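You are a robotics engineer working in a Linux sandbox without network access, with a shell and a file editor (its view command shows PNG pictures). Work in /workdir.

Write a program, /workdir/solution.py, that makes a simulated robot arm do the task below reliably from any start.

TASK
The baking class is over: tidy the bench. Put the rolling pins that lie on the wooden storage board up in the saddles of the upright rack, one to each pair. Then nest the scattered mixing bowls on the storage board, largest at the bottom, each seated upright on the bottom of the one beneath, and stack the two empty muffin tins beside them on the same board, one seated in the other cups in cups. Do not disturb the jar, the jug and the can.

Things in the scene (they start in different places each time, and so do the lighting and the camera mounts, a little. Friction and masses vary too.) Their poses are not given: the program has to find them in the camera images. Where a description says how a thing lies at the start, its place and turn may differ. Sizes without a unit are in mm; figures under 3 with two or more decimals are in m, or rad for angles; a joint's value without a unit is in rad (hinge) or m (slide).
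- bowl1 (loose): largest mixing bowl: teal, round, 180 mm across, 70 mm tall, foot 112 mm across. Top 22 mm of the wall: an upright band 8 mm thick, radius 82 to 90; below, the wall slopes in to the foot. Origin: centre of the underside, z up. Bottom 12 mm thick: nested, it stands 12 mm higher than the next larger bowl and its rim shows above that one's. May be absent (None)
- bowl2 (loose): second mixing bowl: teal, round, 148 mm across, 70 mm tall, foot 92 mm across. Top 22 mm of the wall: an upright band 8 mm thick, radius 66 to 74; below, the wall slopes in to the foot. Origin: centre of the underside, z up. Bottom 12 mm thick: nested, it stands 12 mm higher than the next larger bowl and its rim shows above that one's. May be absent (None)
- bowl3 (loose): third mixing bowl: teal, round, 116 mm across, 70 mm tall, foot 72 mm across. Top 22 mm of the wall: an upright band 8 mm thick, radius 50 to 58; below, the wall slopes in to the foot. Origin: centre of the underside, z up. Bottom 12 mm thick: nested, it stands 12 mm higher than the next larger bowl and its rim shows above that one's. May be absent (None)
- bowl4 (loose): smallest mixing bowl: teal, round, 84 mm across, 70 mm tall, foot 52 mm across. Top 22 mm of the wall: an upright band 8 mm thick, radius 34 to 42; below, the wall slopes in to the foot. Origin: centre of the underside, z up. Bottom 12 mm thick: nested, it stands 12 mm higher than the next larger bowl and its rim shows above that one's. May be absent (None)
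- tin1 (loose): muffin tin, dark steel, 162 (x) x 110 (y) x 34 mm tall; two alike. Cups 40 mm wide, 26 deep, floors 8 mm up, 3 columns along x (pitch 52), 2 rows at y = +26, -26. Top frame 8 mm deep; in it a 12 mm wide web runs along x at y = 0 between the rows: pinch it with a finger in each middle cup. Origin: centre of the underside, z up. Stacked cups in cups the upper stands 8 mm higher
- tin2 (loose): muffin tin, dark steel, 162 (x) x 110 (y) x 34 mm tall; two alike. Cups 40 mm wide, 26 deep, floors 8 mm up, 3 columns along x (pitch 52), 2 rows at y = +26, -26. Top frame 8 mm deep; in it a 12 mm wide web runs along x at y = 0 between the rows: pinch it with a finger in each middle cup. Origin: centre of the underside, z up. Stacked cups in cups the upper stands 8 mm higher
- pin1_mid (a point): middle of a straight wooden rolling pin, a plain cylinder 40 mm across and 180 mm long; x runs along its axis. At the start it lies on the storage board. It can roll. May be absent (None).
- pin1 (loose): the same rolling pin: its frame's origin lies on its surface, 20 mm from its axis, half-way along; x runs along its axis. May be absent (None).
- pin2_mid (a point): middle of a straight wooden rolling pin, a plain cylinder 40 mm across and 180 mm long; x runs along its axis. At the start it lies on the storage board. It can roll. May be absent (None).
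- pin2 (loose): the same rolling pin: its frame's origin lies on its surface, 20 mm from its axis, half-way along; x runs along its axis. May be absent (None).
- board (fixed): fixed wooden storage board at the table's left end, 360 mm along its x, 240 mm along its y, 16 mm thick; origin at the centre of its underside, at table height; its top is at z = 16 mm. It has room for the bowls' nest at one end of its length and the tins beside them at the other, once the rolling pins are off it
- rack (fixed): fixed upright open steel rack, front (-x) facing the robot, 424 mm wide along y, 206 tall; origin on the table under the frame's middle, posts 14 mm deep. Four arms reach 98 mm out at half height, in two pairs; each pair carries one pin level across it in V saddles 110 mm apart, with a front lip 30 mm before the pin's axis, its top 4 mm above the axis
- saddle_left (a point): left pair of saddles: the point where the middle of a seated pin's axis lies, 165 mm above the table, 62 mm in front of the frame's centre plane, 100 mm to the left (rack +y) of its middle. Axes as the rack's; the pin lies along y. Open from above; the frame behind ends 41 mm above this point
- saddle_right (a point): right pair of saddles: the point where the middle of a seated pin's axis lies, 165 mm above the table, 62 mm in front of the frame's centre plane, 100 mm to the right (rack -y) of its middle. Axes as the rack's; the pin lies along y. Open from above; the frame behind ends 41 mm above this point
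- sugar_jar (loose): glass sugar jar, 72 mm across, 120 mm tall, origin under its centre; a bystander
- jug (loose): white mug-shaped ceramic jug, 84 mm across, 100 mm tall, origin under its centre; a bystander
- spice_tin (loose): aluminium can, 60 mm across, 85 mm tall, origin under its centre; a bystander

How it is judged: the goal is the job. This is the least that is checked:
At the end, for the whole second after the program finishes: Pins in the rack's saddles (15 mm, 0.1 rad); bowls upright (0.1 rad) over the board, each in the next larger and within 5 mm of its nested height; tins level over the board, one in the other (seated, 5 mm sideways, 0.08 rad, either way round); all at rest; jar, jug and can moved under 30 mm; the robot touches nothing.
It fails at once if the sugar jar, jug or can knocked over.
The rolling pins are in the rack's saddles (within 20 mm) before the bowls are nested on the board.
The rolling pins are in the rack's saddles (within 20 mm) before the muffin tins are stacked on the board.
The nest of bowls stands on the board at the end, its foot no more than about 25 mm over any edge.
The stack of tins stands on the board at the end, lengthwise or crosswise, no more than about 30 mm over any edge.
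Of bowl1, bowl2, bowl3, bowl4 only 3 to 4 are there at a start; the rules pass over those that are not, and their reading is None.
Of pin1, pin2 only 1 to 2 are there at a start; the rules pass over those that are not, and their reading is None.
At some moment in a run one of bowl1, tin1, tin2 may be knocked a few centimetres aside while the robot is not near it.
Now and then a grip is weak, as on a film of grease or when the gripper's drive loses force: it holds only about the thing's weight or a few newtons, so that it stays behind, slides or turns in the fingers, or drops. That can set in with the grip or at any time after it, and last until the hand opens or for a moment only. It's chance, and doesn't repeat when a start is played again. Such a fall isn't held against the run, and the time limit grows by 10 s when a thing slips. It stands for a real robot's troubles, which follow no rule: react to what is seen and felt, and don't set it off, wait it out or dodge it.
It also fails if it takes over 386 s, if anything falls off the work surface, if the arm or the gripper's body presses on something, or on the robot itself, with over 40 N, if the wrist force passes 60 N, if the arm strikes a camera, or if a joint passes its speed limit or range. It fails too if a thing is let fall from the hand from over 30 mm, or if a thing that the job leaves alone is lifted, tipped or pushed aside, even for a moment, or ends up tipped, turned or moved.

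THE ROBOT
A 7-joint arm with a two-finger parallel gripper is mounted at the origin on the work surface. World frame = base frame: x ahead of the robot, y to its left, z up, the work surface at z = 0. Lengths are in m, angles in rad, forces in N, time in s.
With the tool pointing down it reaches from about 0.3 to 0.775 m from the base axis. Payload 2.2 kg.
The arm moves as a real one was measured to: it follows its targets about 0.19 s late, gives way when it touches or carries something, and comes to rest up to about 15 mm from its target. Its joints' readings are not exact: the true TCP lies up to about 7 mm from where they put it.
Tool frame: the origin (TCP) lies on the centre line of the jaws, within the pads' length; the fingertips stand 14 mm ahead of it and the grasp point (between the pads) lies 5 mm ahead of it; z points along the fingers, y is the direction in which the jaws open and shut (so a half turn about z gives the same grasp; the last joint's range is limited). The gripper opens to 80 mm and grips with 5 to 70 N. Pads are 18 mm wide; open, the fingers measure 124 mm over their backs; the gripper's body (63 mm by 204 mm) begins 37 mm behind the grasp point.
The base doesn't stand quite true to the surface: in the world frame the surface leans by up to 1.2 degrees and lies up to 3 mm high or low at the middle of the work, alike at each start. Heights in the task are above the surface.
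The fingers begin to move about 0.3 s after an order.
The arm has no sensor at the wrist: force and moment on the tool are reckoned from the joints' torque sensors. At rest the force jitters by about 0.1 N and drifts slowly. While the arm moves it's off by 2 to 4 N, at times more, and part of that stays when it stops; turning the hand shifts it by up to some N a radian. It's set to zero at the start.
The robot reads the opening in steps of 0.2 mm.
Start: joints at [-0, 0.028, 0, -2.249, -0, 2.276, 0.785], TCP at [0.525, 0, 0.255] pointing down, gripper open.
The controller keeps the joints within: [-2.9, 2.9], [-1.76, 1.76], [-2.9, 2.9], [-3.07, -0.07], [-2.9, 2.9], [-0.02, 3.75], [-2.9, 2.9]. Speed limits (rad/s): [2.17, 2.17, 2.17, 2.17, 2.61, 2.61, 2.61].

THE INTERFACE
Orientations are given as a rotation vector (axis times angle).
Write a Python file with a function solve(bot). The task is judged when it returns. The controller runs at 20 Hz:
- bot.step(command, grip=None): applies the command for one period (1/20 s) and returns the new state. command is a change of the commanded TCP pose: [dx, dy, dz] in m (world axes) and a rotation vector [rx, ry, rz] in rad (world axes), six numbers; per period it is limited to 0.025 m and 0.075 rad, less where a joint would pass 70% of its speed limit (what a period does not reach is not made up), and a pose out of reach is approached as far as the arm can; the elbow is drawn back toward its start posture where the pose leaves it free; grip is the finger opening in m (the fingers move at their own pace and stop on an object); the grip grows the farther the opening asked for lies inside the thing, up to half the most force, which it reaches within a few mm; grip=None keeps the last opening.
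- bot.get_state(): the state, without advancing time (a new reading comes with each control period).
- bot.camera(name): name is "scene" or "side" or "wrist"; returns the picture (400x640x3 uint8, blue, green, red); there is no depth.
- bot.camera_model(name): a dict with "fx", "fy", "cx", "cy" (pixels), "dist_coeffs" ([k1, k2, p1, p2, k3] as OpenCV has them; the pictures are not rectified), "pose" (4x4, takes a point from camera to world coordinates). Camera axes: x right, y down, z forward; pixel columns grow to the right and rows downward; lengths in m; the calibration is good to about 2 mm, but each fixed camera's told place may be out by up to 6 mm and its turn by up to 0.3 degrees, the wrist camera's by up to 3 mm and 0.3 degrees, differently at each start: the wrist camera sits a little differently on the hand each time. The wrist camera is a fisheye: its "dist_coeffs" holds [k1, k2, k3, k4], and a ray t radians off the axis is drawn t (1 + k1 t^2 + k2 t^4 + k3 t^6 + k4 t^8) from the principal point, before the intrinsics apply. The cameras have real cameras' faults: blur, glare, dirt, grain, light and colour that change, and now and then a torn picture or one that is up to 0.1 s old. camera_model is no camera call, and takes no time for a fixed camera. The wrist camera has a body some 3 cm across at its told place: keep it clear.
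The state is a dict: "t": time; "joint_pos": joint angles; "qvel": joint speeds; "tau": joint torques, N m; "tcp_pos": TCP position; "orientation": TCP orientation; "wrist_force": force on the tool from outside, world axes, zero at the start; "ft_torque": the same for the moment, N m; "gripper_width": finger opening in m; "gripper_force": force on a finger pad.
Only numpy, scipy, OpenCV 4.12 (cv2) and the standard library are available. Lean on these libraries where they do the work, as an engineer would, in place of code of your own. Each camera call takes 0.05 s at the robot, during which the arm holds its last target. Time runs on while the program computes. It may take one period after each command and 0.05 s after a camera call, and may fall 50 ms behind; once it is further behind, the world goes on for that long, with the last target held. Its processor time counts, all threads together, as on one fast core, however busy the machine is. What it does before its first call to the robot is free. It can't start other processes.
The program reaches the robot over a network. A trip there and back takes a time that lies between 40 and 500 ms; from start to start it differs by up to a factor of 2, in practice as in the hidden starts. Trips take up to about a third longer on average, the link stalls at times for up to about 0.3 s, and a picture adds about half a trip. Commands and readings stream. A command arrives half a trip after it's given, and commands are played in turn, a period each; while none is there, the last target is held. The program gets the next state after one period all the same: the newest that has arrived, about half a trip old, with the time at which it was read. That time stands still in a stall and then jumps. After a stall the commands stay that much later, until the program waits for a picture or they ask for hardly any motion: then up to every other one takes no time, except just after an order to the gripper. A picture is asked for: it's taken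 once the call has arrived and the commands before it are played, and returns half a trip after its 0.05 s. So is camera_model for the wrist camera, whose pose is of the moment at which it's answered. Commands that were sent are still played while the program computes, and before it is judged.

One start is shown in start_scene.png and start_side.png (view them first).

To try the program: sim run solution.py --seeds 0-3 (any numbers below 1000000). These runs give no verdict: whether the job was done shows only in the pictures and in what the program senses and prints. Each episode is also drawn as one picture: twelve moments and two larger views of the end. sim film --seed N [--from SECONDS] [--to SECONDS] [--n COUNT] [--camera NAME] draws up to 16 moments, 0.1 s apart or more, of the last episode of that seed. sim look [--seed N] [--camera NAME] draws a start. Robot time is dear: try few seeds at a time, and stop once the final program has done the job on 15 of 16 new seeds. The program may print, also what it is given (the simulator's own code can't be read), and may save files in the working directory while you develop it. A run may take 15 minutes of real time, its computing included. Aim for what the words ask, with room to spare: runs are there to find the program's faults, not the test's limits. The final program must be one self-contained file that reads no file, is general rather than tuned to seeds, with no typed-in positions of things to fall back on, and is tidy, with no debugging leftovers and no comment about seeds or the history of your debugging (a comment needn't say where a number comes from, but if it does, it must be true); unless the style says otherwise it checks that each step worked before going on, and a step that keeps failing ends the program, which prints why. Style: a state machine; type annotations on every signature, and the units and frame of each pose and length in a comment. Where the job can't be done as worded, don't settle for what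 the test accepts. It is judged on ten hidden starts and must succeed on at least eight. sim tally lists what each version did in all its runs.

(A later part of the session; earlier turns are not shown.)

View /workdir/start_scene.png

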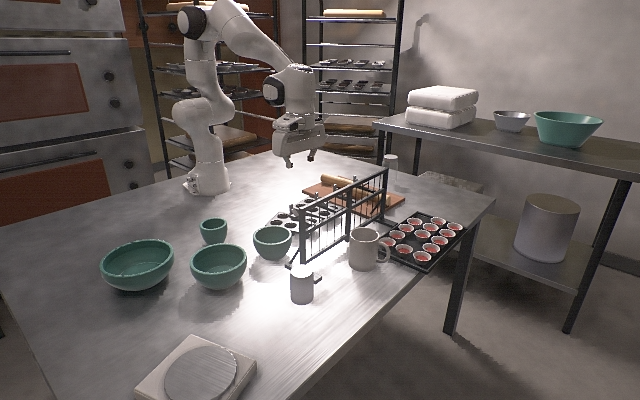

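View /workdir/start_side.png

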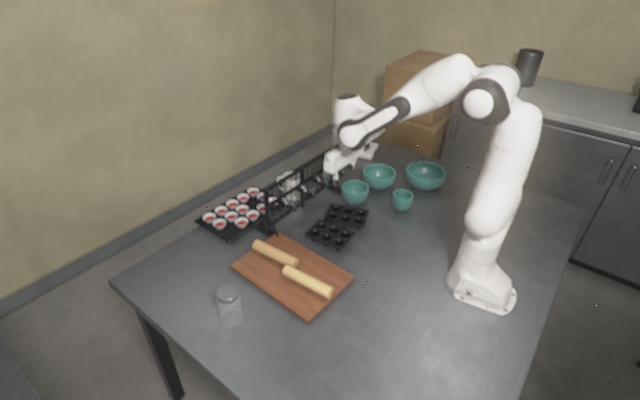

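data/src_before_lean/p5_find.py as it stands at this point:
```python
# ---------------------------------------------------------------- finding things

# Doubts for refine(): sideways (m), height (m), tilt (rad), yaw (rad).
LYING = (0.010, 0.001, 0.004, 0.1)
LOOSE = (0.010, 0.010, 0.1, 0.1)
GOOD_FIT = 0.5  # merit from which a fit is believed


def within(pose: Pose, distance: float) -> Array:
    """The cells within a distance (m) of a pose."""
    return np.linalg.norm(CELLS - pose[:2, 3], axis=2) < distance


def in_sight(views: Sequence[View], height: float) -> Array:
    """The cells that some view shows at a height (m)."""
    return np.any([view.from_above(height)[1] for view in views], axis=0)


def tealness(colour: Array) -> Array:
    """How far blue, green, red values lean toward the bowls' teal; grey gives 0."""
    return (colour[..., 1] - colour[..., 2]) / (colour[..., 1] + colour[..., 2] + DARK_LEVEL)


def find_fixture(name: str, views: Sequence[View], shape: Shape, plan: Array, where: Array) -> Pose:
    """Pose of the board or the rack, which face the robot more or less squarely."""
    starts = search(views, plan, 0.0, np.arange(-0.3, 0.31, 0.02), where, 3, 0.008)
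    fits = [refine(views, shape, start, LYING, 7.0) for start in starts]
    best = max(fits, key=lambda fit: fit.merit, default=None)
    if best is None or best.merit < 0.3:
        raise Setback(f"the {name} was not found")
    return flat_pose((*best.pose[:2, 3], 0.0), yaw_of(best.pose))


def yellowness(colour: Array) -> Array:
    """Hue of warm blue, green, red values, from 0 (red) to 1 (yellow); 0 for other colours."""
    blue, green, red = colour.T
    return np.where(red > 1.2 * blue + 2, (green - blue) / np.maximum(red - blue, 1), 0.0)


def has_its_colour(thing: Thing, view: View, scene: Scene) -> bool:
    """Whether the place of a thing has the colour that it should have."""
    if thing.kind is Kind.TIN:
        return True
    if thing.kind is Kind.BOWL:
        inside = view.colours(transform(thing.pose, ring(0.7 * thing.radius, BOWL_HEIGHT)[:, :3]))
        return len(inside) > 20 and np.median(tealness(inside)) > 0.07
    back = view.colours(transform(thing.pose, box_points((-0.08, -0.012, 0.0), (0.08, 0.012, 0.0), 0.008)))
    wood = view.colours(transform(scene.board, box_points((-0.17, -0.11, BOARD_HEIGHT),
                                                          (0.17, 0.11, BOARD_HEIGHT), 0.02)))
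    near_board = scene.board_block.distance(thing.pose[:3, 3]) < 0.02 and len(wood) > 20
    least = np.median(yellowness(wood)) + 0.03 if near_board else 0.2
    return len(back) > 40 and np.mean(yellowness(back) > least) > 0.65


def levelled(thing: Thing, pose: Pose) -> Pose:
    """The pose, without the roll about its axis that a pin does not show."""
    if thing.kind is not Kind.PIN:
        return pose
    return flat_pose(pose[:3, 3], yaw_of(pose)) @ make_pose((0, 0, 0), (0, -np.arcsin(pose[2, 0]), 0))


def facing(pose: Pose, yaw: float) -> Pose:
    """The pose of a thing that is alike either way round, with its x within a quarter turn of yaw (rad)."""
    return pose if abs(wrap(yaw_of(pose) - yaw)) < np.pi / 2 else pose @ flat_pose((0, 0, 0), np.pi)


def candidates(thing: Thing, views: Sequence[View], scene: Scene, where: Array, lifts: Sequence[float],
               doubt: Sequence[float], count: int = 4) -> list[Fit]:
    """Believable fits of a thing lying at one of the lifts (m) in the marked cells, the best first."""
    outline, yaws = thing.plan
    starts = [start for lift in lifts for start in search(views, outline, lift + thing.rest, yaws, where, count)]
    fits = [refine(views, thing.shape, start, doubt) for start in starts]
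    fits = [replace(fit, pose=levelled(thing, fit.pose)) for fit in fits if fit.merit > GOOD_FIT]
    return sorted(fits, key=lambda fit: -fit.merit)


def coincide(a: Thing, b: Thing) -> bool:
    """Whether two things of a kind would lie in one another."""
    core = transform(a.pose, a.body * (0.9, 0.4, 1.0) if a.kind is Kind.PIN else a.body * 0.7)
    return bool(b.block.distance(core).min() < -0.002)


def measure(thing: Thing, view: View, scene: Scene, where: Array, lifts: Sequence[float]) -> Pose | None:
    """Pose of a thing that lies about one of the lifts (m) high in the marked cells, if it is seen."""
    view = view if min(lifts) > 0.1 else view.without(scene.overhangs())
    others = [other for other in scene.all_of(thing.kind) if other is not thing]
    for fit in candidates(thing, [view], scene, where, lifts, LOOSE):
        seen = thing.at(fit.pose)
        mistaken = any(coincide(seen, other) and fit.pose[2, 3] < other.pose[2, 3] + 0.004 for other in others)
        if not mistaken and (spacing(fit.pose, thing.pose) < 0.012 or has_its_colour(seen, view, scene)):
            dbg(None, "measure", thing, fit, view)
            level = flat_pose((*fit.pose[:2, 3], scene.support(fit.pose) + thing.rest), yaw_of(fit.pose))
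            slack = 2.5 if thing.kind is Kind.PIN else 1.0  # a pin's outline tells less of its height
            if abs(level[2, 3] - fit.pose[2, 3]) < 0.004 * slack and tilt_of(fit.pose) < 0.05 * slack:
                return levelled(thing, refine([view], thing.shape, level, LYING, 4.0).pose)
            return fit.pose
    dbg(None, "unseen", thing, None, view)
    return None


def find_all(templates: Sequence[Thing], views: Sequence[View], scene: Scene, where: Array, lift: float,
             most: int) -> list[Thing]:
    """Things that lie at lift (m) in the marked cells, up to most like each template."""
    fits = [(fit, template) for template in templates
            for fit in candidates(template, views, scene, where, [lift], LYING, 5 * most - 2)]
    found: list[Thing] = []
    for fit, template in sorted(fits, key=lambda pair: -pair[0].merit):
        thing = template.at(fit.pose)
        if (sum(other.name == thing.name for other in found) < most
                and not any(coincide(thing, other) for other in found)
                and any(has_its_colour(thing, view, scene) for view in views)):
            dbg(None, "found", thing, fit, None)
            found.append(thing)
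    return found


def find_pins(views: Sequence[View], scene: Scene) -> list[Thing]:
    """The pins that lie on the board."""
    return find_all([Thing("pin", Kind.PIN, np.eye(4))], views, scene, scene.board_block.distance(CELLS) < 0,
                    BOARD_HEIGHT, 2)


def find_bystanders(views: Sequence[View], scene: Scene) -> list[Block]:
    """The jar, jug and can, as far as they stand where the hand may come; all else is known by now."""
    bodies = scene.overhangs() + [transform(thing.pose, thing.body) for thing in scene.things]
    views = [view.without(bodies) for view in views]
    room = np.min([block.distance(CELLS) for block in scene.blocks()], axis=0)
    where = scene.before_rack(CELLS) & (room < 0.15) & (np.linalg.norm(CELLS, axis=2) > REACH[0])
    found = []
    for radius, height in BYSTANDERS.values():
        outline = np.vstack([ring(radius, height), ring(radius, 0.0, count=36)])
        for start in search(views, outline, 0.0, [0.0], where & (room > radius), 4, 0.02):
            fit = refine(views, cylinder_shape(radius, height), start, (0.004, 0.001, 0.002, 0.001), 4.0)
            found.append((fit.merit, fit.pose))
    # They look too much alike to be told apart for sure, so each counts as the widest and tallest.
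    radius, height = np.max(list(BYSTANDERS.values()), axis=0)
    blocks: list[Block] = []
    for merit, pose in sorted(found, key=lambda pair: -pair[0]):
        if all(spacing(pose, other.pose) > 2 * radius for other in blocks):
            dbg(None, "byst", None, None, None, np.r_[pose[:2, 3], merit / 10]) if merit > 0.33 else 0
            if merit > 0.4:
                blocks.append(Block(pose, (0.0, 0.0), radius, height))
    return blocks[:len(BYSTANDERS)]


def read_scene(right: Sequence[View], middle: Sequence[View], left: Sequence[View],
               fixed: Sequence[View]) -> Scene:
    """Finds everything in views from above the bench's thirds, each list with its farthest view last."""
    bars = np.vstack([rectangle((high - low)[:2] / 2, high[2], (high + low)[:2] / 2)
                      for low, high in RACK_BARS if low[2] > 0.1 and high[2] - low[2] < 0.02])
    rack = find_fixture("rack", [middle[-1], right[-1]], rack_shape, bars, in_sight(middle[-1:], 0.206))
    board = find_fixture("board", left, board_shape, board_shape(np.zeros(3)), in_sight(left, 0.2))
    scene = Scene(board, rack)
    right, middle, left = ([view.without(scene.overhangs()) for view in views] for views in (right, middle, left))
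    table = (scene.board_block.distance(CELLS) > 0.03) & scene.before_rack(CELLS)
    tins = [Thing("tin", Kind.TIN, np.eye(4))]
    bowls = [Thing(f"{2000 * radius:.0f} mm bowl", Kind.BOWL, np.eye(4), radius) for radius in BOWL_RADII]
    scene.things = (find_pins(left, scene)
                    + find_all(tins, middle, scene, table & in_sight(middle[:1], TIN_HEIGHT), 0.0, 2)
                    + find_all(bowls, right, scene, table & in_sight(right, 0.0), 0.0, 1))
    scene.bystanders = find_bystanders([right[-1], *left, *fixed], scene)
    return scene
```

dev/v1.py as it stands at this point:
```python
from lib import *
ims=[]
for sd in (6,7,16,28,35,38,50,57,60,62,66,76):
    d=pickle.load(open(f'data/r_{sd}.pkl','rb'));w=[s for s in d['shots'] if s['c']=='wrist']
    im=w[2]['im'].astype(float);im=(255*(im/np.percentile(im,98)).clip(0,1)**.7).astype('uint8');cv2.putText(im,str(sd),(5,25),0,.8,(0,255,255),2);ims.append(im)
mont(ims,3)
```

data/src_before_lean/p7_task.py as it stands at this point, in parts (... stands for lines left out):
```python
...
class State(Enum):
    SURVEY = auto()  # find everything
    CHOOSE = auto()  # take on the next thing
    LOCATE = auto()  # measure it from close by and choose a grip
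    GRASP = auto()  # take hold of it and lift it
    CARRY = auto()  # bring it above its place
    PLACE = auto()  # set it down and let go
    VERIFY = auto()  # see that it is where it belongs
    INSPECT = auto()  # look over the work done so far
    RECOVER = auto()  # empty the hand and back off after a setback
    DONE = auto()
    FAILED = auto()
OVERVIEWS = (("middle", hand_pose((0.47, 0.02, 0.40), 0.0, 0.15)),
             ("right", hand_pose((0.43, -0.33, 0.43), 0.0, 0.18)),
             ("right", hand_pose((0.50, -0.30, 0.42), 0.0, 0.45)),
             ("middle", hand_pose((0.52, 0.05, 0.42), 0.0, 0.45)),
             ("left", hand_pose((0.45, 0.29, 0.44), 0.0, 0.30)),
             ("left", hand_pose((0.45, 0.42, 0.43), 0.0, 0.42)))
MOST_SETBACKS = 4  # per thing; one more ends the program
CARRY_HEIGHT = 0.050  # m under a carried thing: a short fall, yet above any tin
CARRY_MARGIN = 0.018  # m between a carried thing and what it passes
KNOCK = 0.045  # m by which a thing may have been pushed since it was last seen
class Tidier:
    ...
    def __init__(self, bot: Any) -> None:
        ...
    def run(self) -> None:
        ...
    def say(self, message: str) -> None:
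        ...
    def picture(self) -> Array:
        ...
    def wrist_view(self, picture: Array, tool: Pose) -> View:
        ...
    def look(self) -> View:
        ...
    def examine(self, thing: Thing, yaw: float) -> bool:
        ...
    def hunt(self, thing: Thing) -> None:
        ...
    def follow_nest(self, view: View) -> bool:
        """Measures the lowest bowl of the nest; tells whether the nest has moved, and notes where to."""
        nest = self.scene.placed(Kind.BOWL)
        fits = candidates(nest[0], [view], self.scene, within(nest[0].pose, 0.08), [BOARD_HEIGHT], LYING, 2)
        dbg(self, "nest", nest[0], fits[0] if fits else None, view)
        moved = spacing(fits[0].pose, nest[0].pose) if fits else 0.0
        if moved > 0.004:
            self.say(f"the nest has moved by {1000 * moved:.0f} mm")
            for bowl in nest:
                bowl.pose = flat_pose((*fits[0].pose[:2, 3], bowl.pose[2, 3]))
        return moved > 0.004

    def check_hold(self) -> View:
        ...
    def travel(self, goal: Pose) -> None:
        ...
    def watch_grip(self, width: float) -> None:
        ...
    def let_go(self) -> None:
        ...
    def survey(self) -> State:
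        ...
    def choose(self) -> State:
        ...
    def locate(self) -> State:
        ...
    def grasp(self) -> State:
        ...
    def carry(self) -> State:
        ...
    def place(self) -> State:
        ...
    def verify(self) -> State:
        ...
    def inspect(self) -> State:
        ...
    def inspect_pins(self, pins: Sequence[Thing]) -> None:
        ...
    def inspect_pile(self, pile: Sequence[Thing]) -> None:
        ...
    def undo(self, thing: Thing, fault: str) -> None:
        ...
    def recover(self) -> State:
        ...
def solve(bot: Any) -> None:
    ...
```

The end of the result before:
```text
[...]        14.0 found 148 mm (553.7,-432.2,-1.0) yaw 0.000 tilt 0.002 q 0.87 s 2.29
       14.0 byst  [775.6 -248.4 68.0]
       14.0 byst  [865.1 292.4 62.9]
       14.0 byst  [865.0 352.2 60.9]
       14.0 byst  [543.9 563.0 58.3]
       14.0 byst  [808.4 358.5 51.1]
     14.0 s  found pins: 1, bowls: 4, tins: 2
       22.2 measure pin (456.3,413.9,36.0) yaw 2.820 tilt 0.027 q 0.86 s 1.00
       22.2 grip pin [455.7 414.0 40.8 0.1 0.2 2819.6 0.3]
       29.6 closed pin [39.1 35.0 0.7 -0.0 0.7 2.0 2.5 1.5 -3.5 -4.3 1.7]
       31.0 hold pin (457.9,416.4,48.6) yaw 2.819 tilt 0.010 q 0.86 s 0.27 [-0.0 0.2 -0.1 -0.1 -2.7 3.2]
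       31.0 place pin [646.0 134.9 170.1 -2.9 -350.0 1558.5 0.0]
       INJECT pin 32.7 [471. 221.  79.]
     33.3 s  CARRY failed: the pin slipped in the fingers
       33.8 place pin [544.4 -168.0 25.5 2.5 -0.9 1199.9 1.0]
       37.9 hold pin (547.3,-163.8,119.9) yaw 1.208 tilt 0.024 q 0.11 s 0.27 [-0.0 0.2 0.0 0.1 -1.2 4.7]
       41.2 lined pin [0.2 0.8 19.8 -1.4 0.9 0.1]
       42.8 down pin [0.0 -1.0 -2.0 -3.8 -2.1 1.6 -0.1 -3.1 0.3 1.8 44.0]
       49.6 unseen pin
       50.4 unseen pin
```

```bash
cd /workdir && grep -v "^ *$" data/j1.log | cut -c1-170 | sed -n 220,270p; cat dev/notes.py; cat dev/rec.py; cat dev/h2.py; ls -la data/r_15.pkl; cat dev/ed.py
```

```text
       50.4 unseen pin
       53.8 unseen pin
       53.8 measure pin (651.9,-636.2,164.1) yaw -0.000 tilt 0.016 q 0.64 s 1.00
       57.3 unseen pin
       58.1 unseen pin
       60.9 unseen pin
       60.9 measure pin (650.2,-635.2,163.4) yaw 0.006 tilt 0.008 q 0.63 s 0.92
       64.2 unseen pin
       64.9 unseen pin
       67.6 unseen pin
       67.6 measure pin (650.0,-634.7,163.6) yaw -0.002 tilt 0.018 q 0.62 s 0.86
       71.3 unseen pin
       72.0 unseen pin
       75.1 unseen pin
       75.1 measure pin (649.5,-630.6,167.9) yaw 0.010 tilt 0.006 q 0.63 s 0.82
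     75.1 s  LOCATE failed: the pin could not be measured
       79.5 unseen pin
       80.3 unseen pin
       83.0 unseen pin
       83.0 measure pin (664.2,-631.8,166.0) yaw -0.001 tilt 0.014 q 0.64 s 0.85
       86.5 unseen pin
       87.3 unseen pin
       90.0 unseen pin
       90.0 measure pin (648.7,-633.1,163.6) yaw 0.005 tilt 0.009 q 0.61 s 0.77
       94.1 unseen pin
       94.9 unseen pin
       97.7 unseen pin
       97.7 measure pin (648.9,-630.8,166.2) yaw 0.011 tilt 0.002 q 0.60 s 0.77
       101.9 unseen pin
       102.7 unseen pin
       105.4 unseen pin
       105.4 measure pin (649.0,-631.9,164.8) yaw 0.009 tilt 0.006 q 0.62 s 0.77
    105.4 s  LOCATE failed: the pin could not be measured
       110.1 unseen pin
       110.9 unseen pin
       113.7 unseen pin
       113.7 measure pin (648.9,-631.8,164.8) yaw 0.009 tilt 0.003 q 0.61 s 0.76
       117.5 unseen pin
       118.2 unseen pin
       121.0 unseen pin
       121.0 measure pin (649.3,-631.7,164.7) yaw 0.009 tilt 0.006 q 0.61 s 0.77
       124.6 unseen pin
       125.4 unseen pin
       128.2 unseen pin
       128.2 measure pin (664.2,-628.9,167.9) yaw 0.008 tilt 0.002 q 0.60 s 0.79
       132.7 unseen pin
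       133.7 unseen pin
       136.4 unseen pin
       136.4 measure pin (665.0,-634.1,166.9) yaw 3.107 tilt 0.058 q 0.64 s 1.00
    136.4 s  LOCATE failed: the pin could not be measured
       141.4 unseen pin
from lib import *
d=pickle.load(open(sys.argv[1],'rb'));L=Lens(d['models']['wrist'][0]);ims=[]
a,b=(float(sys.argv[2]),float(sys.argv[3])) if len(sys.argv)>3 else (0,999)
for n in d['extra']['notes']:
    if not a<=n['t']<=b or (len(sys.argv)>4 and n['tag'] not in sys.argv[4:]): continue
    v=View(d['shots'][n['shot']]['im'],L,n['cam']);v.usable=np.unpackbits(n['usable']).reshape(560,900)
    th=Thing('',Kind[n['kind']],n['start'],n['radius'])
    im=draw(v,[] if n['pose'] is None else [(th.shape,n['pose'])])[50:510,60:840];im=cv2.resize(im,(624,368),interpolation=cv2.INTER_AREA)
    cv2.putText(im,f"{n['t']:.1f} {n['tag']}",(5,20),0,.7,(0,255,255),2);ims.append(im)
mont(ims[:15],3)

import pickle as _pk, time as _tm
class Rec:
    def __init__(s,bot): s.bot=bot;s.log=[];s.shots=[];s.models={};s.notes=[];s.arm=None
    def get_state(s): return s.bot.get_state()
    def camera_model(s,n):
        m=s.bot.camera_model(n);s.models[n]=(m,s.bot.get_state());return m
    def camera(s,n):
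        im=s.bot.camera(n);s.shots.append(dict(c=n,im=im,s=s.bot.get_state()));return im
    def step(s,c,g=None):
        st=s.bot.step(c,g);s.log.append((None if s.arm is None else (s.arm.goal,s.arm.trim),g,st));return st
    def save(s,extra=None):
        f=f'data/new_{int(_tm.time()*1000)}_{int(s.shots[0]["im"].sum()) if s.shots else 0}.pkl';_pk.dump(dict(log=s.log,shots=s.shots,models=s.models,extra=extra),open(f,'wb'));print('saved',f)
from h1 import *
for sd,n,v,R,held,truth in holds():
    pivot=transform(np.linalg.inv(held),(0,0,GRASP_POINT));t=time.process_time()
    f=measure_held(Thing('',Kind.BOWL,np.eye(4),R),v,n['tool']@held,pivot);h=np.linalg.inv(n['tool'])@f.pose
    print(f"{sd}@{n['t']:.0f} q{f.quality:.2f} x{(h-held)[0,3]*1e3:.0f} t{tilt_of(np.linalg.inv(held)@h):.2f} {time.process_time()-t:.2f}s",end=' | ')
-rw-r--r-- 1 agent agent 51412382 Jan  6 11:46 data/r_15.pkl
def sub(f,*pairs):
    s=open(f).read()
    for a,b in pairs:
        assert a in s,(f,a)
        s=s.replace(a,b)
    open(f,'w').write(s)
def between(f,a,b,new):
    s=open(f).read();i=s.index(a);j=s.index(b,i) if b else len(s)
    open(f,'w').write(s[:i]+new+s[j:])
```

```bash
cd /workdir && export OMP_NUM_THREADS=1 OPENBLAS_NUM_THREADS=1 && cat dev/lib.py | head -40; ls data/*.pkl | head -50
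cat > dev/t1.py <<'E'
from lib import *
import glob,time
rng=np.random.default_rng(0)
res={}
for f in ['data/r_14.pkl','data/r_28.pkl','data/r_50.pkl','data/r_76.pkl']:
    d=pickle.load(open(f,'rb'));L=Lens(d['models']['wrist'][0]);sc=Scene(d['extra']['board'],d['extra']['rack'])
    seen=set()
    for n in d['extra']['notes']:
        key=(n['kind'],n['radius'])
        if n['tag']!='measure' or key in seen: continue
        seen.add(key)
        th=Thing('x',Kind[n['kind']],n['pose'],n['radius'])
        for k in range(6):
            tilt=rng.uniform(.08,.35);a=rng.uniform(0,6.28);dz=rng.uniform(0.005,.035)
            if th.kind is Kind.PIN: a=yaw_of(th.pose)+np.pi/2;tilt*=.7
            M=make_pose(th.top+(0,0,dz))@make_pose((0,0,0),(tilt*np.cos(a),tilt*np.sin(a),0))@make_pose(-th.top)
            # the camera stays above the thing in truth, so only part of the view change is real; good enough
            v=View(d['shots'][n['shot']]['im'],L,M@n['cam']);v.usable=np.unpackbits(n['usable']).reshape(560,900)
            truth=M@th.pose;t=time.process_time()
            sc.overhangs=lambda:[]
            p=measure(th.at(shifted(th.pose,(.004,0,0))),v,sc,within(th.pose,.09),[0.02,0.0])
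            e=None if p is None else np.linalg.norm(th.at(p).top-th.at(truth).top)
            res.setdefault(key,[]).append((round(tilt,2),None if e is None else round(e*1e3),round(time.process_time()-t,1)))
for k,v in res.items():
    print(k,sum(e is not None and e<=5 for _,e,_ in v),'/',len(v),[(t,e) for t,e,_ in sorted(v,key=lambda x:x[0])],np.mean([x[2] for x in v]).round(2))
E
cd dev && sed -i "s#'data/#'/workdir/data/#g" t1.py && cd .. && python3 dev/t1.py
```

```text
import pickle,glob,sys,time,types
src=''.join(open(f).read() for f in sorted(glob.glob('/workdir/src/p*.py')))
exec(compile(src,'sol','exec'),globals())
from mont import mont
np.set_printoptions(precision=4,suppress=True,linewidth=220)
LENS={}
def mkview(s,mount=None):
    if s['c'] not in LENS: LENS[s['c']]=Lens(s['m'])
    pose=np.array(s['m']['pose'])
    T=make_pose(s['s']['tcp_pos'],s['s']['orientation'])
    if mount is not None and s['c']=='wrist': pose=shifted(pose,T[:3,:3]@mount)
    v=View(s['im'],LENS[s['c']],pose); v.tool=T
    if s['c']=='wrist':
        w=s['s']['gripper_width']/2
        v=v.without(transform(T,f) for f in finger_points(2*w,.003))
    return v
def draw(v,items):
    im=(255*(v.image/np.percentile(v.image,98)).clip(0,1)**0.6).astype(np.uint8)
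    im[v.usable==0]//=2
    for shape,pose in items:
        o=shape(transform(np.linalg.inv(pose),v.pose[:3,3]))
        for p in v.project(transform(pose,o[:,:3])):
            if abs(p).max()<2000: cv2.circle(im,(int(p[0]*16),int(p[1]*16)),12,(0,0,255),-1,cv2.LINE_AA,4)
    return im
def ps(f):
    p=f.pose; return f'({p[0,3]*1e3:.1f},{p[1,3]*1e3:.1f},{p[2,3]*1e3:.1f}) yaw {yaw_of(p):.3f} n({p[0,2]:.3f},{p[1,2]:.3f}) q {f.quality:.2f} s {f.seen:.2f}'
DH=[(0,.333,0),(0,0,-np.pi/2),(0,.316,np.pi/2),(.0825,0,np.pi/2),(-.0825,.384,-np.pi/2),(0,0,np.pi/2),(.088,0,np.pi/2)]
def fk(q,all=False):
    T=np.eye(4);Ts=[]
    for (a,d,al),t in zip(DH,q):
        ca,sa,c,s=np.cos(al),np.sin(al),np.cos(t),np.sin(t)
        T=T@np.array([[c,-s,0,a],[s*ca,c*ca,-sa,-d*sa],[s*sa,c*sa,ca,d*ca],[0,0,0,1]]);Ts.append(T)
    T=T@flat_pose((0,0,.107+.0986),-np.pi/4)
    return (T,Ts) if all else T
def jac(q):
    T,Ts=fk(q,True)
    return np.array([np.r_[np.cross(t[:3,2],T[:3,3]-t[:3,3]),t[:3,2]] for t in Ts]).T
TINOL=np.vstack([rectangle(TIN_HALF,TIN_HEIGHT)]+[ring(CUP_RADIUS,TIN_HEIGHT,c,32) for c in CUPS])
def loadrec(f):
    d=pickle.load(open(f,'rb'));out=[]
data/cal_2.pkl
data/id_3.pkl
data/new_1799236262951_86699190.pkl
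data/r_0.pkl
data/r_1.pkl
data/r_14.pkl
data/r_15.pkl
data/r_16.pkl
data/r_2.pkl
data/r_28.pkl
data/r_35.pkl
data/r_38.pkl
data/r_50.pkl
data/r_57.pkl
data/r_6.pkl
data/r_60.pkl
data/r_62.pkl
data/r_66.pkl
data/r_7.pkl
data/r_76.pkl
data/scenes.pkl
data/servo_4.pkl
data/survey_1799223856545.pkl
data/survey_1799223857812.pkl
data/sv_0.pkl
data/sv_1.pkl
data/sv_2.pkl
data/sv_3.pkl
data/sv_4.pkl
data/sv_5.pkl
('PIN', 0.0) 5 / 24 [(0.06, 66), (0.07, 54), (0.08, 13), (0.08, 13), (0.09, 73), (0.09, 0), (0.09, 8), (0.09, 10), (0.12, 16), (0.15, 7), (0.16, 15), (0.16, 21), (0.17, 83), (0.17, 95), (0.18, 3), (0.19, 18), (0.2, 22), (0.21, 4), (0.21, 4), (0.22, 61), (0.22, 59), (0.23, 63), (0.23, 0), (0.24, 16)] 0.25
('BOWL', 0.09) 6 / 24 [(0.09, 0), (0.09, 0), (0.09, 0), (0.1, 0), (0.1, 13), (0.11, 0), (0.16, 15), (0.17, None), (0.2, 39), (0.23, None), (0.23, 6), (0.25, None), (0.25, 21), (0.26, 28), (0.26, None), (0.27, 7), (0.27, 4), (0.27, None), (0.28, None), (0.29, 10), (0.29, None), (0.32, 26), (0.33, None), (0.34, 14)] 0.1
('BOWL', 0.074) 15 / 24 [(0.1, 0), (0.1, 0), (0.11, 1), (0.12, 0), (0.12, 0), (0.13, 1), (0.14, 0), (0.16, 0), (0.18, 3), (0.19, 1), (0.19, 14), (0.21, 15), (0.21, 1), (0.24, 5), (0.24, 2), (0.26, 1), (0.27, 1), (0.3, None), (0.3, 77), (0.31, 32), (0.32, None), (0.32, 28), (0.32, None), (0.34, None)] 0.1
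('BOWL', 0.042) 15 / 24 [(0.11, 1), (0.11, 1), (0.13, 1), (0.14, 1), (0.15, 1), (0.16, 4), (0.17, 0), (0.19, 0), (0.21, 3), (0.24, 1), (0.24, 12), (0.27, 4), (0.27, 34), (0.28, 10), (0.28, 0), (0.3, 3), (0.3, 1), (0.31, 17), (0.32, 2), (0.32, 22), (0.33, 33), (0.34, 19), (0.34, 14), (0.35, None)] 0.1
('TIN', 0.0) 17 / 24 [(0.1, 0), (0.13, 0), (0.19, 52), (0.19, 52), (0.19, 0), (0.19, 3), (0.2, 0), (0.21, 0), (0.21, 0), (0.22, 0), (0.22, 1), (0.23, 0), (0.23, 1), (0.24, 0), (0.26, 0), (0.27, 34), (0.31, None), (0.31, 0), (0.31, 0), (0.32, 6), (0.33, 0), (0.33, 16), (0.33, 4), (0.34, 10)] 0.3
('BOWL', 0.058) 8 / 12 [(0.08, 0), (0.1, 1), (0.11, 1), (0.17, 1), (0.18, 6), (0.19, 2), (0.19, 2), (0.26, 9), (0.27, 2), (0.3, None), (0.33, 32), (0.35, 2)] 0.1
```

```bash
cd /workdir && export OMP_NUM_THREADS=1 OPENBLAS_NUM_THREADS=1 && cat > dev/e1.py <<'E'
from ed import *
sub('/workdir/src/p5_find.py',
('''def measure(thing: Thing, view: View,''','''def improved(thing: Thing, view: View, fit: Fit) -> Fit:
    """The best fit to be had from starts nearer, farther and tilted; a thing that lies askew misleads the first."""
    for _ in range(4):
        if fit.quality > CLEAR_FIT:
            break
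        top = thing.at(fit.pose).top
        ray = unit(top - view.pose[:3, 3])
        moves = [make_pose(top + step * ray) for step in (-0.015, 0.0, 0.015)] + [
            make_pose(top, tip * fit.pose[:3, axis]) for tip in (-0.15, 0.15) for axis in (0, 1)]
        best = max((refine([view], thing.shape, move @ shifted(fit.pose, -top), LOOSE, 14.0) for move in moves),
                   key=lambda other: other.merit)
        if best.merit < fit.merit + 0.02:
            break
        fit = replace(best, pose=levelled(thing, best.pose))
    return fit


def measure(thing: Thing, view: View,'''),
('''GOOD_FIT = 0.5  # merit from which a fit is believed
''','''GOOD_FIT = 0.5  # merit from which a fit is believed
CLEAR_FIT = 0.8  # quality from which no better fit is looked for
'''),
('''    fits = [refine(views, thing.shape, start, doubt) for start in starts]
    fits = [replace(fit, pose=levelled(thing, fit.pose)) for fit in fits if fit.merit > GOOD_FIT]
    return sorted(fits, key=lambda fit: -fit.merit)
''','''    fits = sorted((refine(views, thing.shape, start, doubt) for start in starts), key=lambda fit: -fit.merit)
    fits = [replace(fit, pose=levelled(thing, fit.pose)) for fit in fits]
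    if doubt is LOOSE:
        fits[:1] = [improved(thing, views[0], fit) for fit in fits[:1]]
    return [fit for fit in fits if fit.merit > GOOD_FIT]
'''))
E
cd dev && python3 e1.py && cd .. && python3 - <<'E'
s=open('/workdir/dev/t1.py').read()
s=s.replace("sc.overhangs=lambda:[]","sc.overhangs=lambda:[]\n            if th.kind is Kind.PIN and n['pose'] is not [m for m in d['extra']['notes'] if m['tag']=='measure' and m['kind']=='PIN' and m['pose'][2,3]<.1][-1]['pose']: raise SystemExit")
s=s.replace("for n in d['extra']['notes']:","for n in [m for m in d['extra']['notes'] if m['tag']=='measure' and m['kind']=='PIN' and m['pose'][2,3]<.1][-1:]+d['extra']['notes']:")
open('/workdir/dev/t1.py','w').write(s)
E
python3 dev/t1.py
```

```text
('PIN', 0.0) 10 / 24 [(0.06, 75), (0.07, 9), (0.08, 57), (0.08, 0), (0.09, 76), (0.09, 0), (0.09, 7), (0.09, 51), (0.12, 0), (0.15, 1), (0.16, 82), (0.16, 56), (0.17, 86), (0.17, 85), (0.18, 3), (0.19, 1), (0.2, 55), (0.21, 2), (0.21, 2), (0.22, 61), (0.22, 81), (0.23, 63), (0.23, 2), (0.24, 1)] 0.39
('BOWL', 0.09) 20 / 24 [(0.09, 0), (0.09, 0), (0.09, 0), (0.1, 0), (0.1, 0), (0.11, 0), (0.16, 0), (0.17, 0), (0.2, 39), (0.23, 0), (0.23, 0), (0.25, 0), (0.25, 21), (0.26, 28), (0.26, 0), (0.27, 0), (0.27, 0), (0.27, 0), (0.28, 0), (0.29, 1), (0.29, 0), (0.32, 26), (0.33, 0), (0.34, 0)] 0.24
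('BOWL', 0.074) 22 / 24 [(0.1, 0), (0.1, 0), (0.11, 1), (0.12, 0), (0.12, 0), (0.13, 1), (0.14, 0), (0.16, 0), (0.18, 0), (0.19, 1), (0.19, 0), (0.21, 0), (0.21, 1), (0.24, 0), (0.24, 0), (0.26, 1), (0.27, 1), (0.3, 0), (0.3, 77), (0.31, 23), (0.32, 0), (0.32, 1), (0.32, 1), (0.34, 0)] 0.2
('BOWL', 0.042) 22 / 24 [(0.11, 1), (0.11, 1), (0.13, 1), (0.14, 1), (0.15, 1), (0.16, 1), (0.17, 0), (0.19, 0), (0.21, 1), (0.24, 1), (0.24, 1), (0.27, 0), (0.27, 28), (0.28, 0), (0.28, 0), (0.3, 3), (0.3, 1), (0.31, 1), (0.32, 1), (0.32, 1), (0.33, 25), (0.34, 2), (0.34, 0), (0.35, 2)] 0.17
('TIN', 0.0) 20 / 24 [(0.1, 0), (0.13, 0), (0.19, 52), (0.19, 52), (0.19, 0), (0.19, 0), (0.2, 0), (0.21, 0), (0.21, 0), (0.22, 0), (0.22, 1), (0.23, 0), (0.23, 1), (0.24, 0), (0.26, 0), (0.27, 34), (0.31, 0), (0.31, 0), (0.31, 0), (0.32, 1), (0.33, 0), (0.33, 16), (0.33, 0), (0.34, 0)] 0.4
('BOWL', 0.058) 11 / 12 [(0.08, 0), (0.1, 1), (0.11, 1), (0.17, 1), (0.18, 0), (0.19, 2), (0.19, 2), (0.26, 0), (0.27, 2), (0.3, 0), (0.33, 32), (0.35, 2)] 0.14
```

```bash
cd /workdir && export OMP_NUM_THREADS=1 OPENBLAS_NUM_THREADS=1 && python3 - <<'E'
s=open('/workdir/dev/t1.py').read()
s=s.replace("res={}","res={};ims=[]")
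s=s.replace("            res.setdefault","""            if e is not None and e>.012 and len(ims)<15:
                q=refine([v],th.shape,p,LOOSE).quality
                im=draw(v,[(th.shape,p)])[50:510,60:840];im=cv2.resize(im,(624,368),interpolation=cv2.INTER_AREA)
                cv2.putText(im,f"{e*1e3:.0f} q{q:.2f} t{tilt:.2f} true{refine([v],th.shape,truth,LOOSE).quality:.2f}",(5,20),0,.7,(0,255,255),2);ims.append(im)
            res.setdefault""")
s+="\nmont(ims,3)\n"
open('/workdir/dev/t1.py','w').write(s)
E
python3 dev/t1.py >/dev/null; ls -la m.png
```

View /workdir/m.png

```text
-rw-r--r-- 1 agent agent 3660721 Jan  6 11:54 m.png
```

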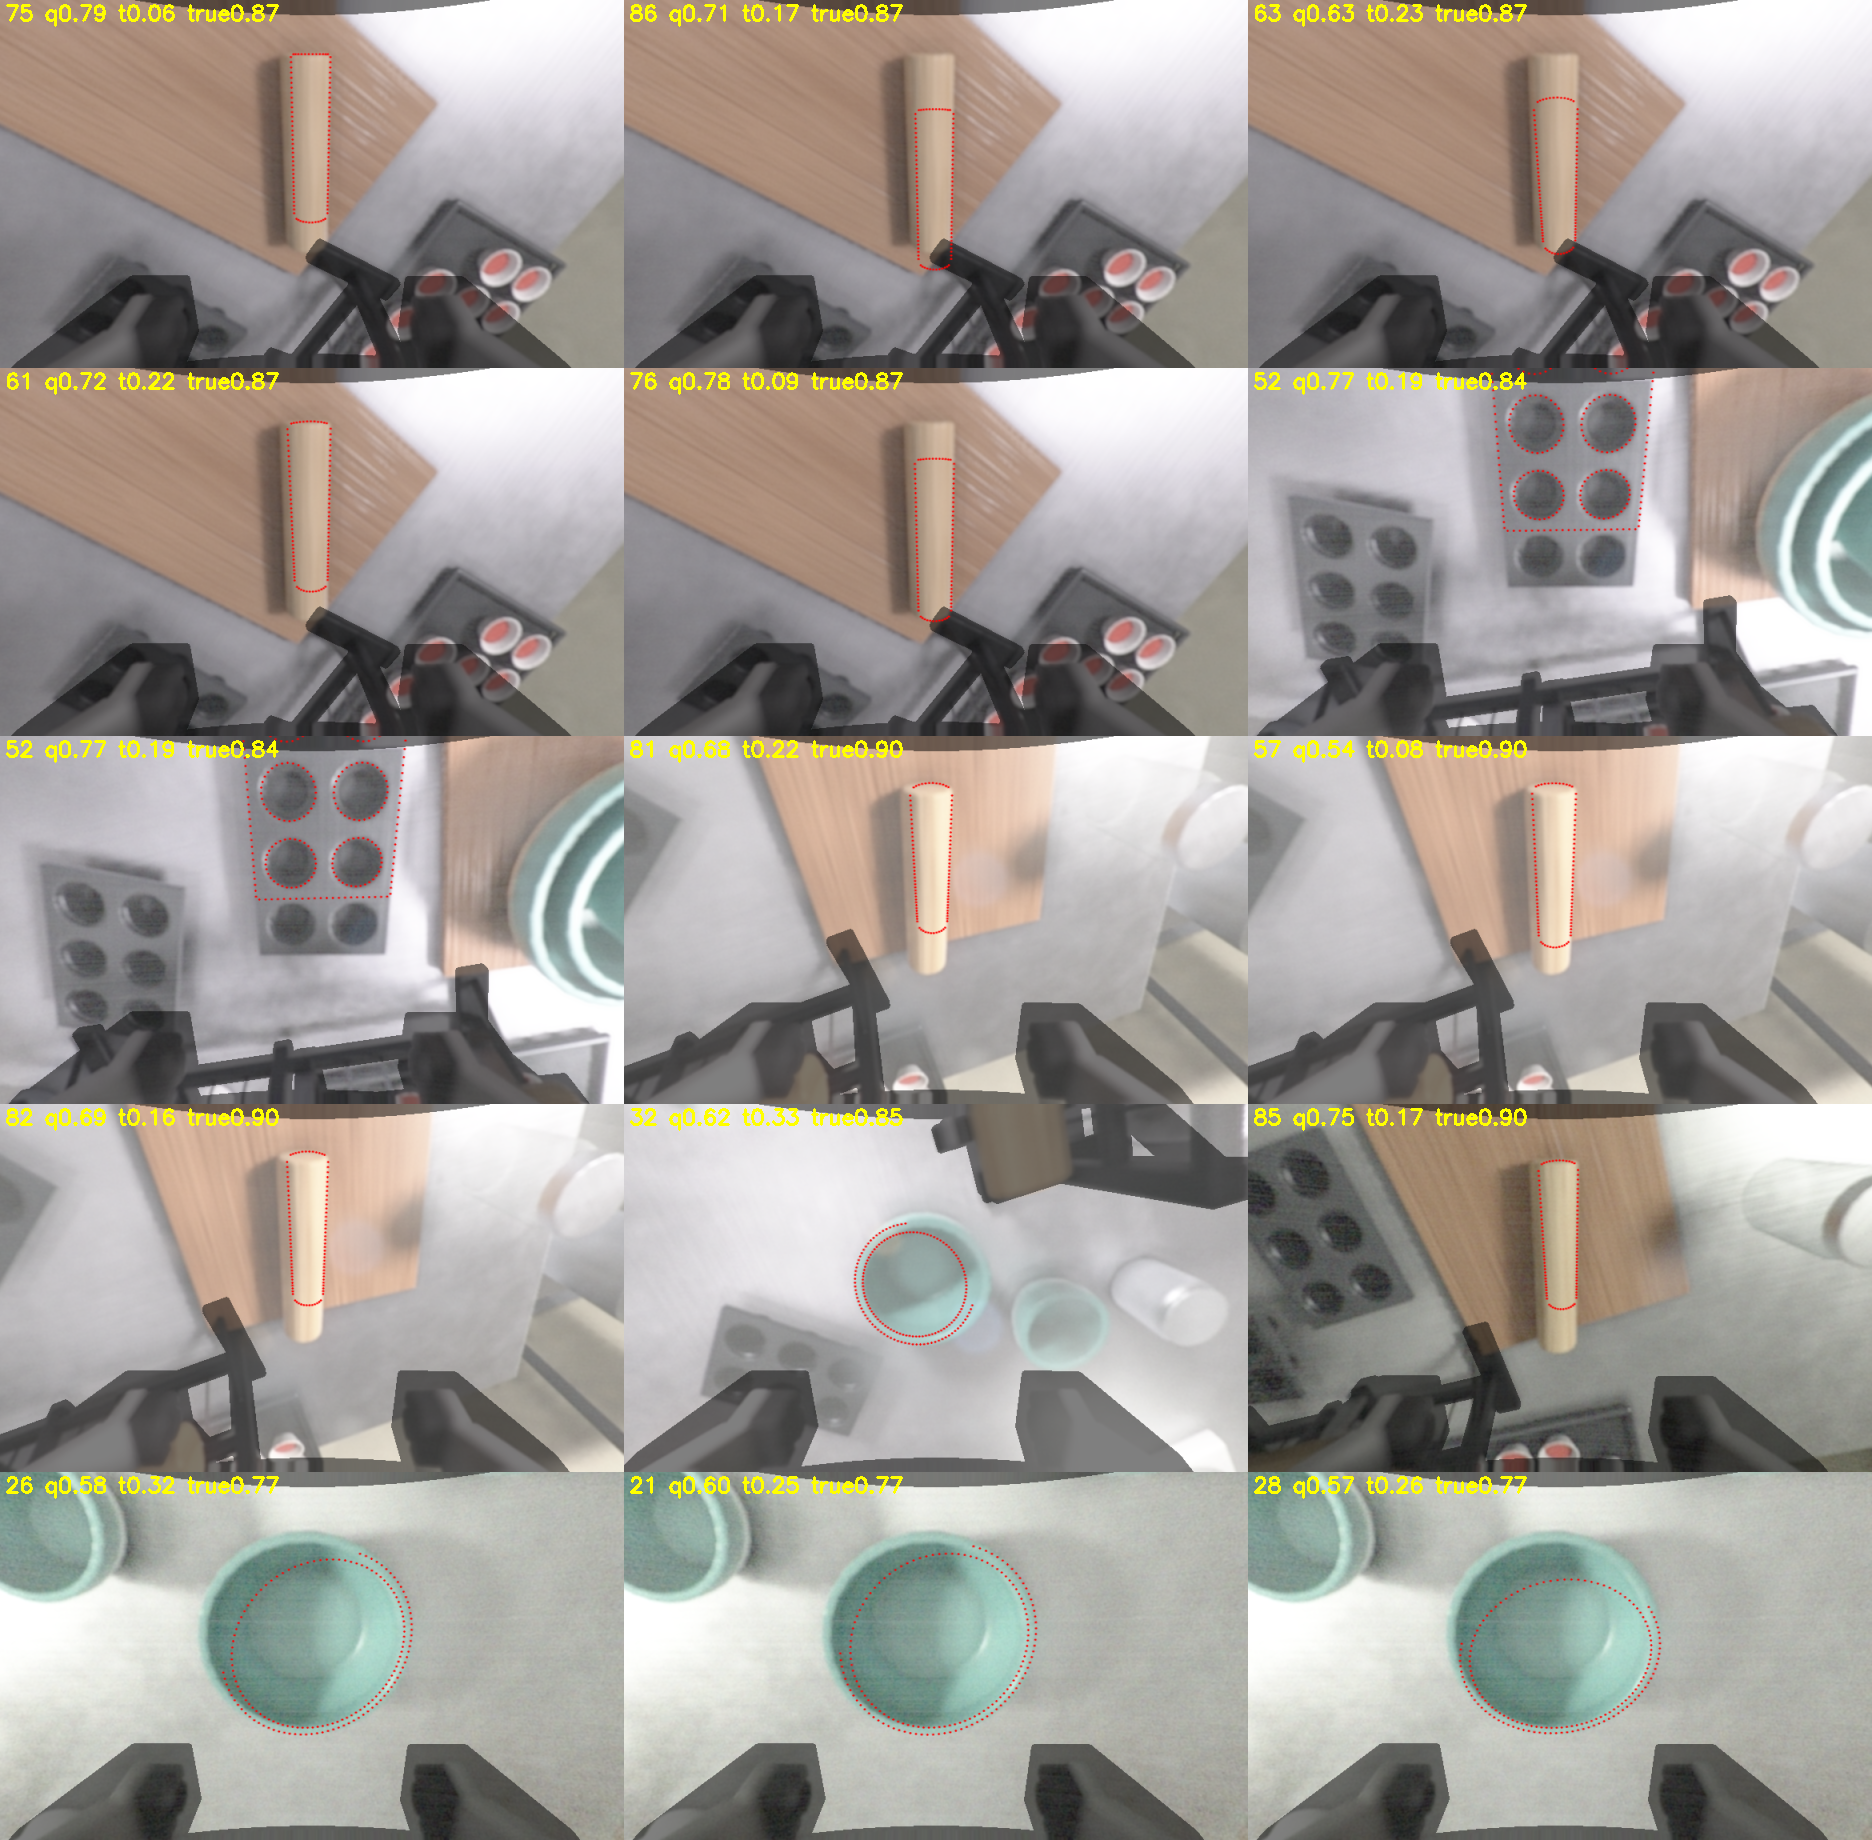

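```bash
cd /workdir && export OMP_NUM_THREADS=1 OPENBLAS_NUM_THREADS=1 && cat > dev/e2.py <<'E'
from ed import *
f='/workdir/src/p5_find.py'
between(f,'def improved(','def measure(thing','')
between(f,'def candidates(','def coincide(','''def ranked(thing: Thing, fits: Iterable[Fit]) -> list[Fit]:
    """The fits that do not put a thing into the surface, the best first."""
    fits = [replace(fit, pose=levelled(thing, fit.pose)) for fit in fits]
    return sorted((fit for fit in fits if thing.at(fit.pose).block.bottom > -0.015), key=lambda fit: -fit.merit)


def improved(thing: Thing, view: View, fit: Fit) -> Fit:
    """The best fit to be had from starts nearer, farther and tilted; a thing that lies askew misleads the first."""
    for _ in range(4):
        if fit.quality > CLEAR_FIT:
            break
        top = thing.at(fit.pose).top
        ray = unit(top - view.pose[:3, 3])
        moves = [make_pose(top + step * ray) for step in (-0.04, -0.02, 0.0, 0.02)] + [
            make_pose(top, tip * fit.pose[:3, axis]) for tip in (-0.2, 0.2) for axis in (0, 1)]
        starts = [move @ shifted(fit.pose, -top) for move in moves]
        last, fit = fit, ranked(thing, [fit, *(refine([view], thing.shape, start, LOOSE, 14.0) for start in starts)])[0]
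        if fit.merit < last.merit + 0.02:
            break
    return fit


def candidates(thing: Thing, views: Sequence[View], where: Array, lifts: Sequence[float],
               doubt: Sequence[float], count: int = 4) -> list[Fit]:
    """Believable fits of a thing lying at one of the lifts (m) in the marked cells, the best first."""
    outline, yaws = thing.plan
    starts = [start for lift in lifts for start in search(views, outline, lift + thing.rest, yaws, where, count)]
    fits = ranked(thing, (refine(views, thing.shape, start, doubt) for start in starts))
    if fits and doubt is LOOSE:
        fits[0] = improved(thing, views[0], fits[0])
    return [fit for fit in fits if fit.merit > GOOD_FIT]


''')
sub(f,('candidates(thing, [view], scene, where','candidates(thing, [view], where'),('candidates(template, views, scene, where','candidates(template, views, where'))
sub('/workdir/src/p7_task.py',('candidates(nest[0], [view], self.scene, within','candidates(nest[0], [view], within'))
E
cd dev && python3 e2.py && cd .. && python3 dev/t1.py
```

```text
('PIN', 0.0) 10 / 24 [(0.06, 66), (0.07, 9), (0.08, 57), (0.08, 0), (0.09, 76), (0.09, 0), (0.09, 7), (0.09, 62), (0.12, 0), (0.15, 1), (0.16, 72), (0.16, 56), (0.17, 83), (0.17, 93), (0.18, 3), (0.19, 1), (0.2, 69), (0.21, 2), (0.21, 2), (0.22, 61), (0.22, 74), (0.23, 63), (0.23, 2), (0.24, 0)] 0.39
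('BOWL', 0.09) 18 / 24 [(0.09, 0), (0.09, 0), (0.09, 0), (0.1, 0), (0.1, 0), (0.11, 0), (0.16, 15), (0.17, 0), (0.2, 21), (0.23, 0), (0.23, 0), (0.25, 0), (0.25, 21), (0.26, 29), (0.26, 0), (0.27, 0), (0.27, 0), (0.27, 0), (0.28, 0), (0.29, 1), (0.29, 0), (0.32, 24), (0.33, 9), (0.34, 0)] 0.22
('BOWL', 0.074) 22 / 24 [(0.1, 0), (0.1, 0), (0.11, 1), (0.12, 0), (0.12, 0), (0.13, 1), (0.14, 0), (0.16, 0), (0.18, 0), (0.19, 0), (0.19, 0), (0.21, 0), (0.21, 1), (0.24, 0), (0.24, 0), (0.26, 1), (0.27, 1), (0.3, 0), (0.3, 77), (0.31, 1), (0.32, 0), (0.32, 0), (0.32, 0), (0.34, None)] 0.18
('BOWL', 0.042) 22 / 24 [(0.11, 1), (0.11, 1), (0.13, 1), (0.14, 1), (0.15, 1), (0.16, 1), (0.17, 0), (0.19, 0), (0.21, 1), (0.24, 1), (0.24, 1), (0.27, 1), (0.27, 7), (0.28, 0), (0.28, 0), (0.3, 3), (0.3, 1), (0.31, 2), (0.32, 0), (0.32, 1), (0.33, 25), (0.34, 1), (0.34, 0), (0.35, 1)] 0.15
('TIN', 0.0) 19 / 24 [(0.1, 0), (0.13, 0), (0.19, 52), (0.19, 52), (0.19, 0), (0.19, 0), (0.2, 0), (0.21, 0), (0.21, 0), (0.22, 0), (0.22, 1), (0.23, 0), (0.23, 1), (0.24, 0), (0.26, 0), (0.27, 32), (0.31, None), (0.31, 0), (0.31, 0), (0.32, 1), (0.33, 0), (0.33, 16), (0.33, 1), (0.34, 0)] 0.32
('BOWL', 0.058) 12 / 12 [(0.08, 0), (0.1, 1), (0.11, 1), (0.17, 1), (0.18, 1), (0.19, 2), (0.19, 2), (0.26, 0), (0.27, 2), (0.3, 0), (0.33, 2), (0.35, 2)] 0.15
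```

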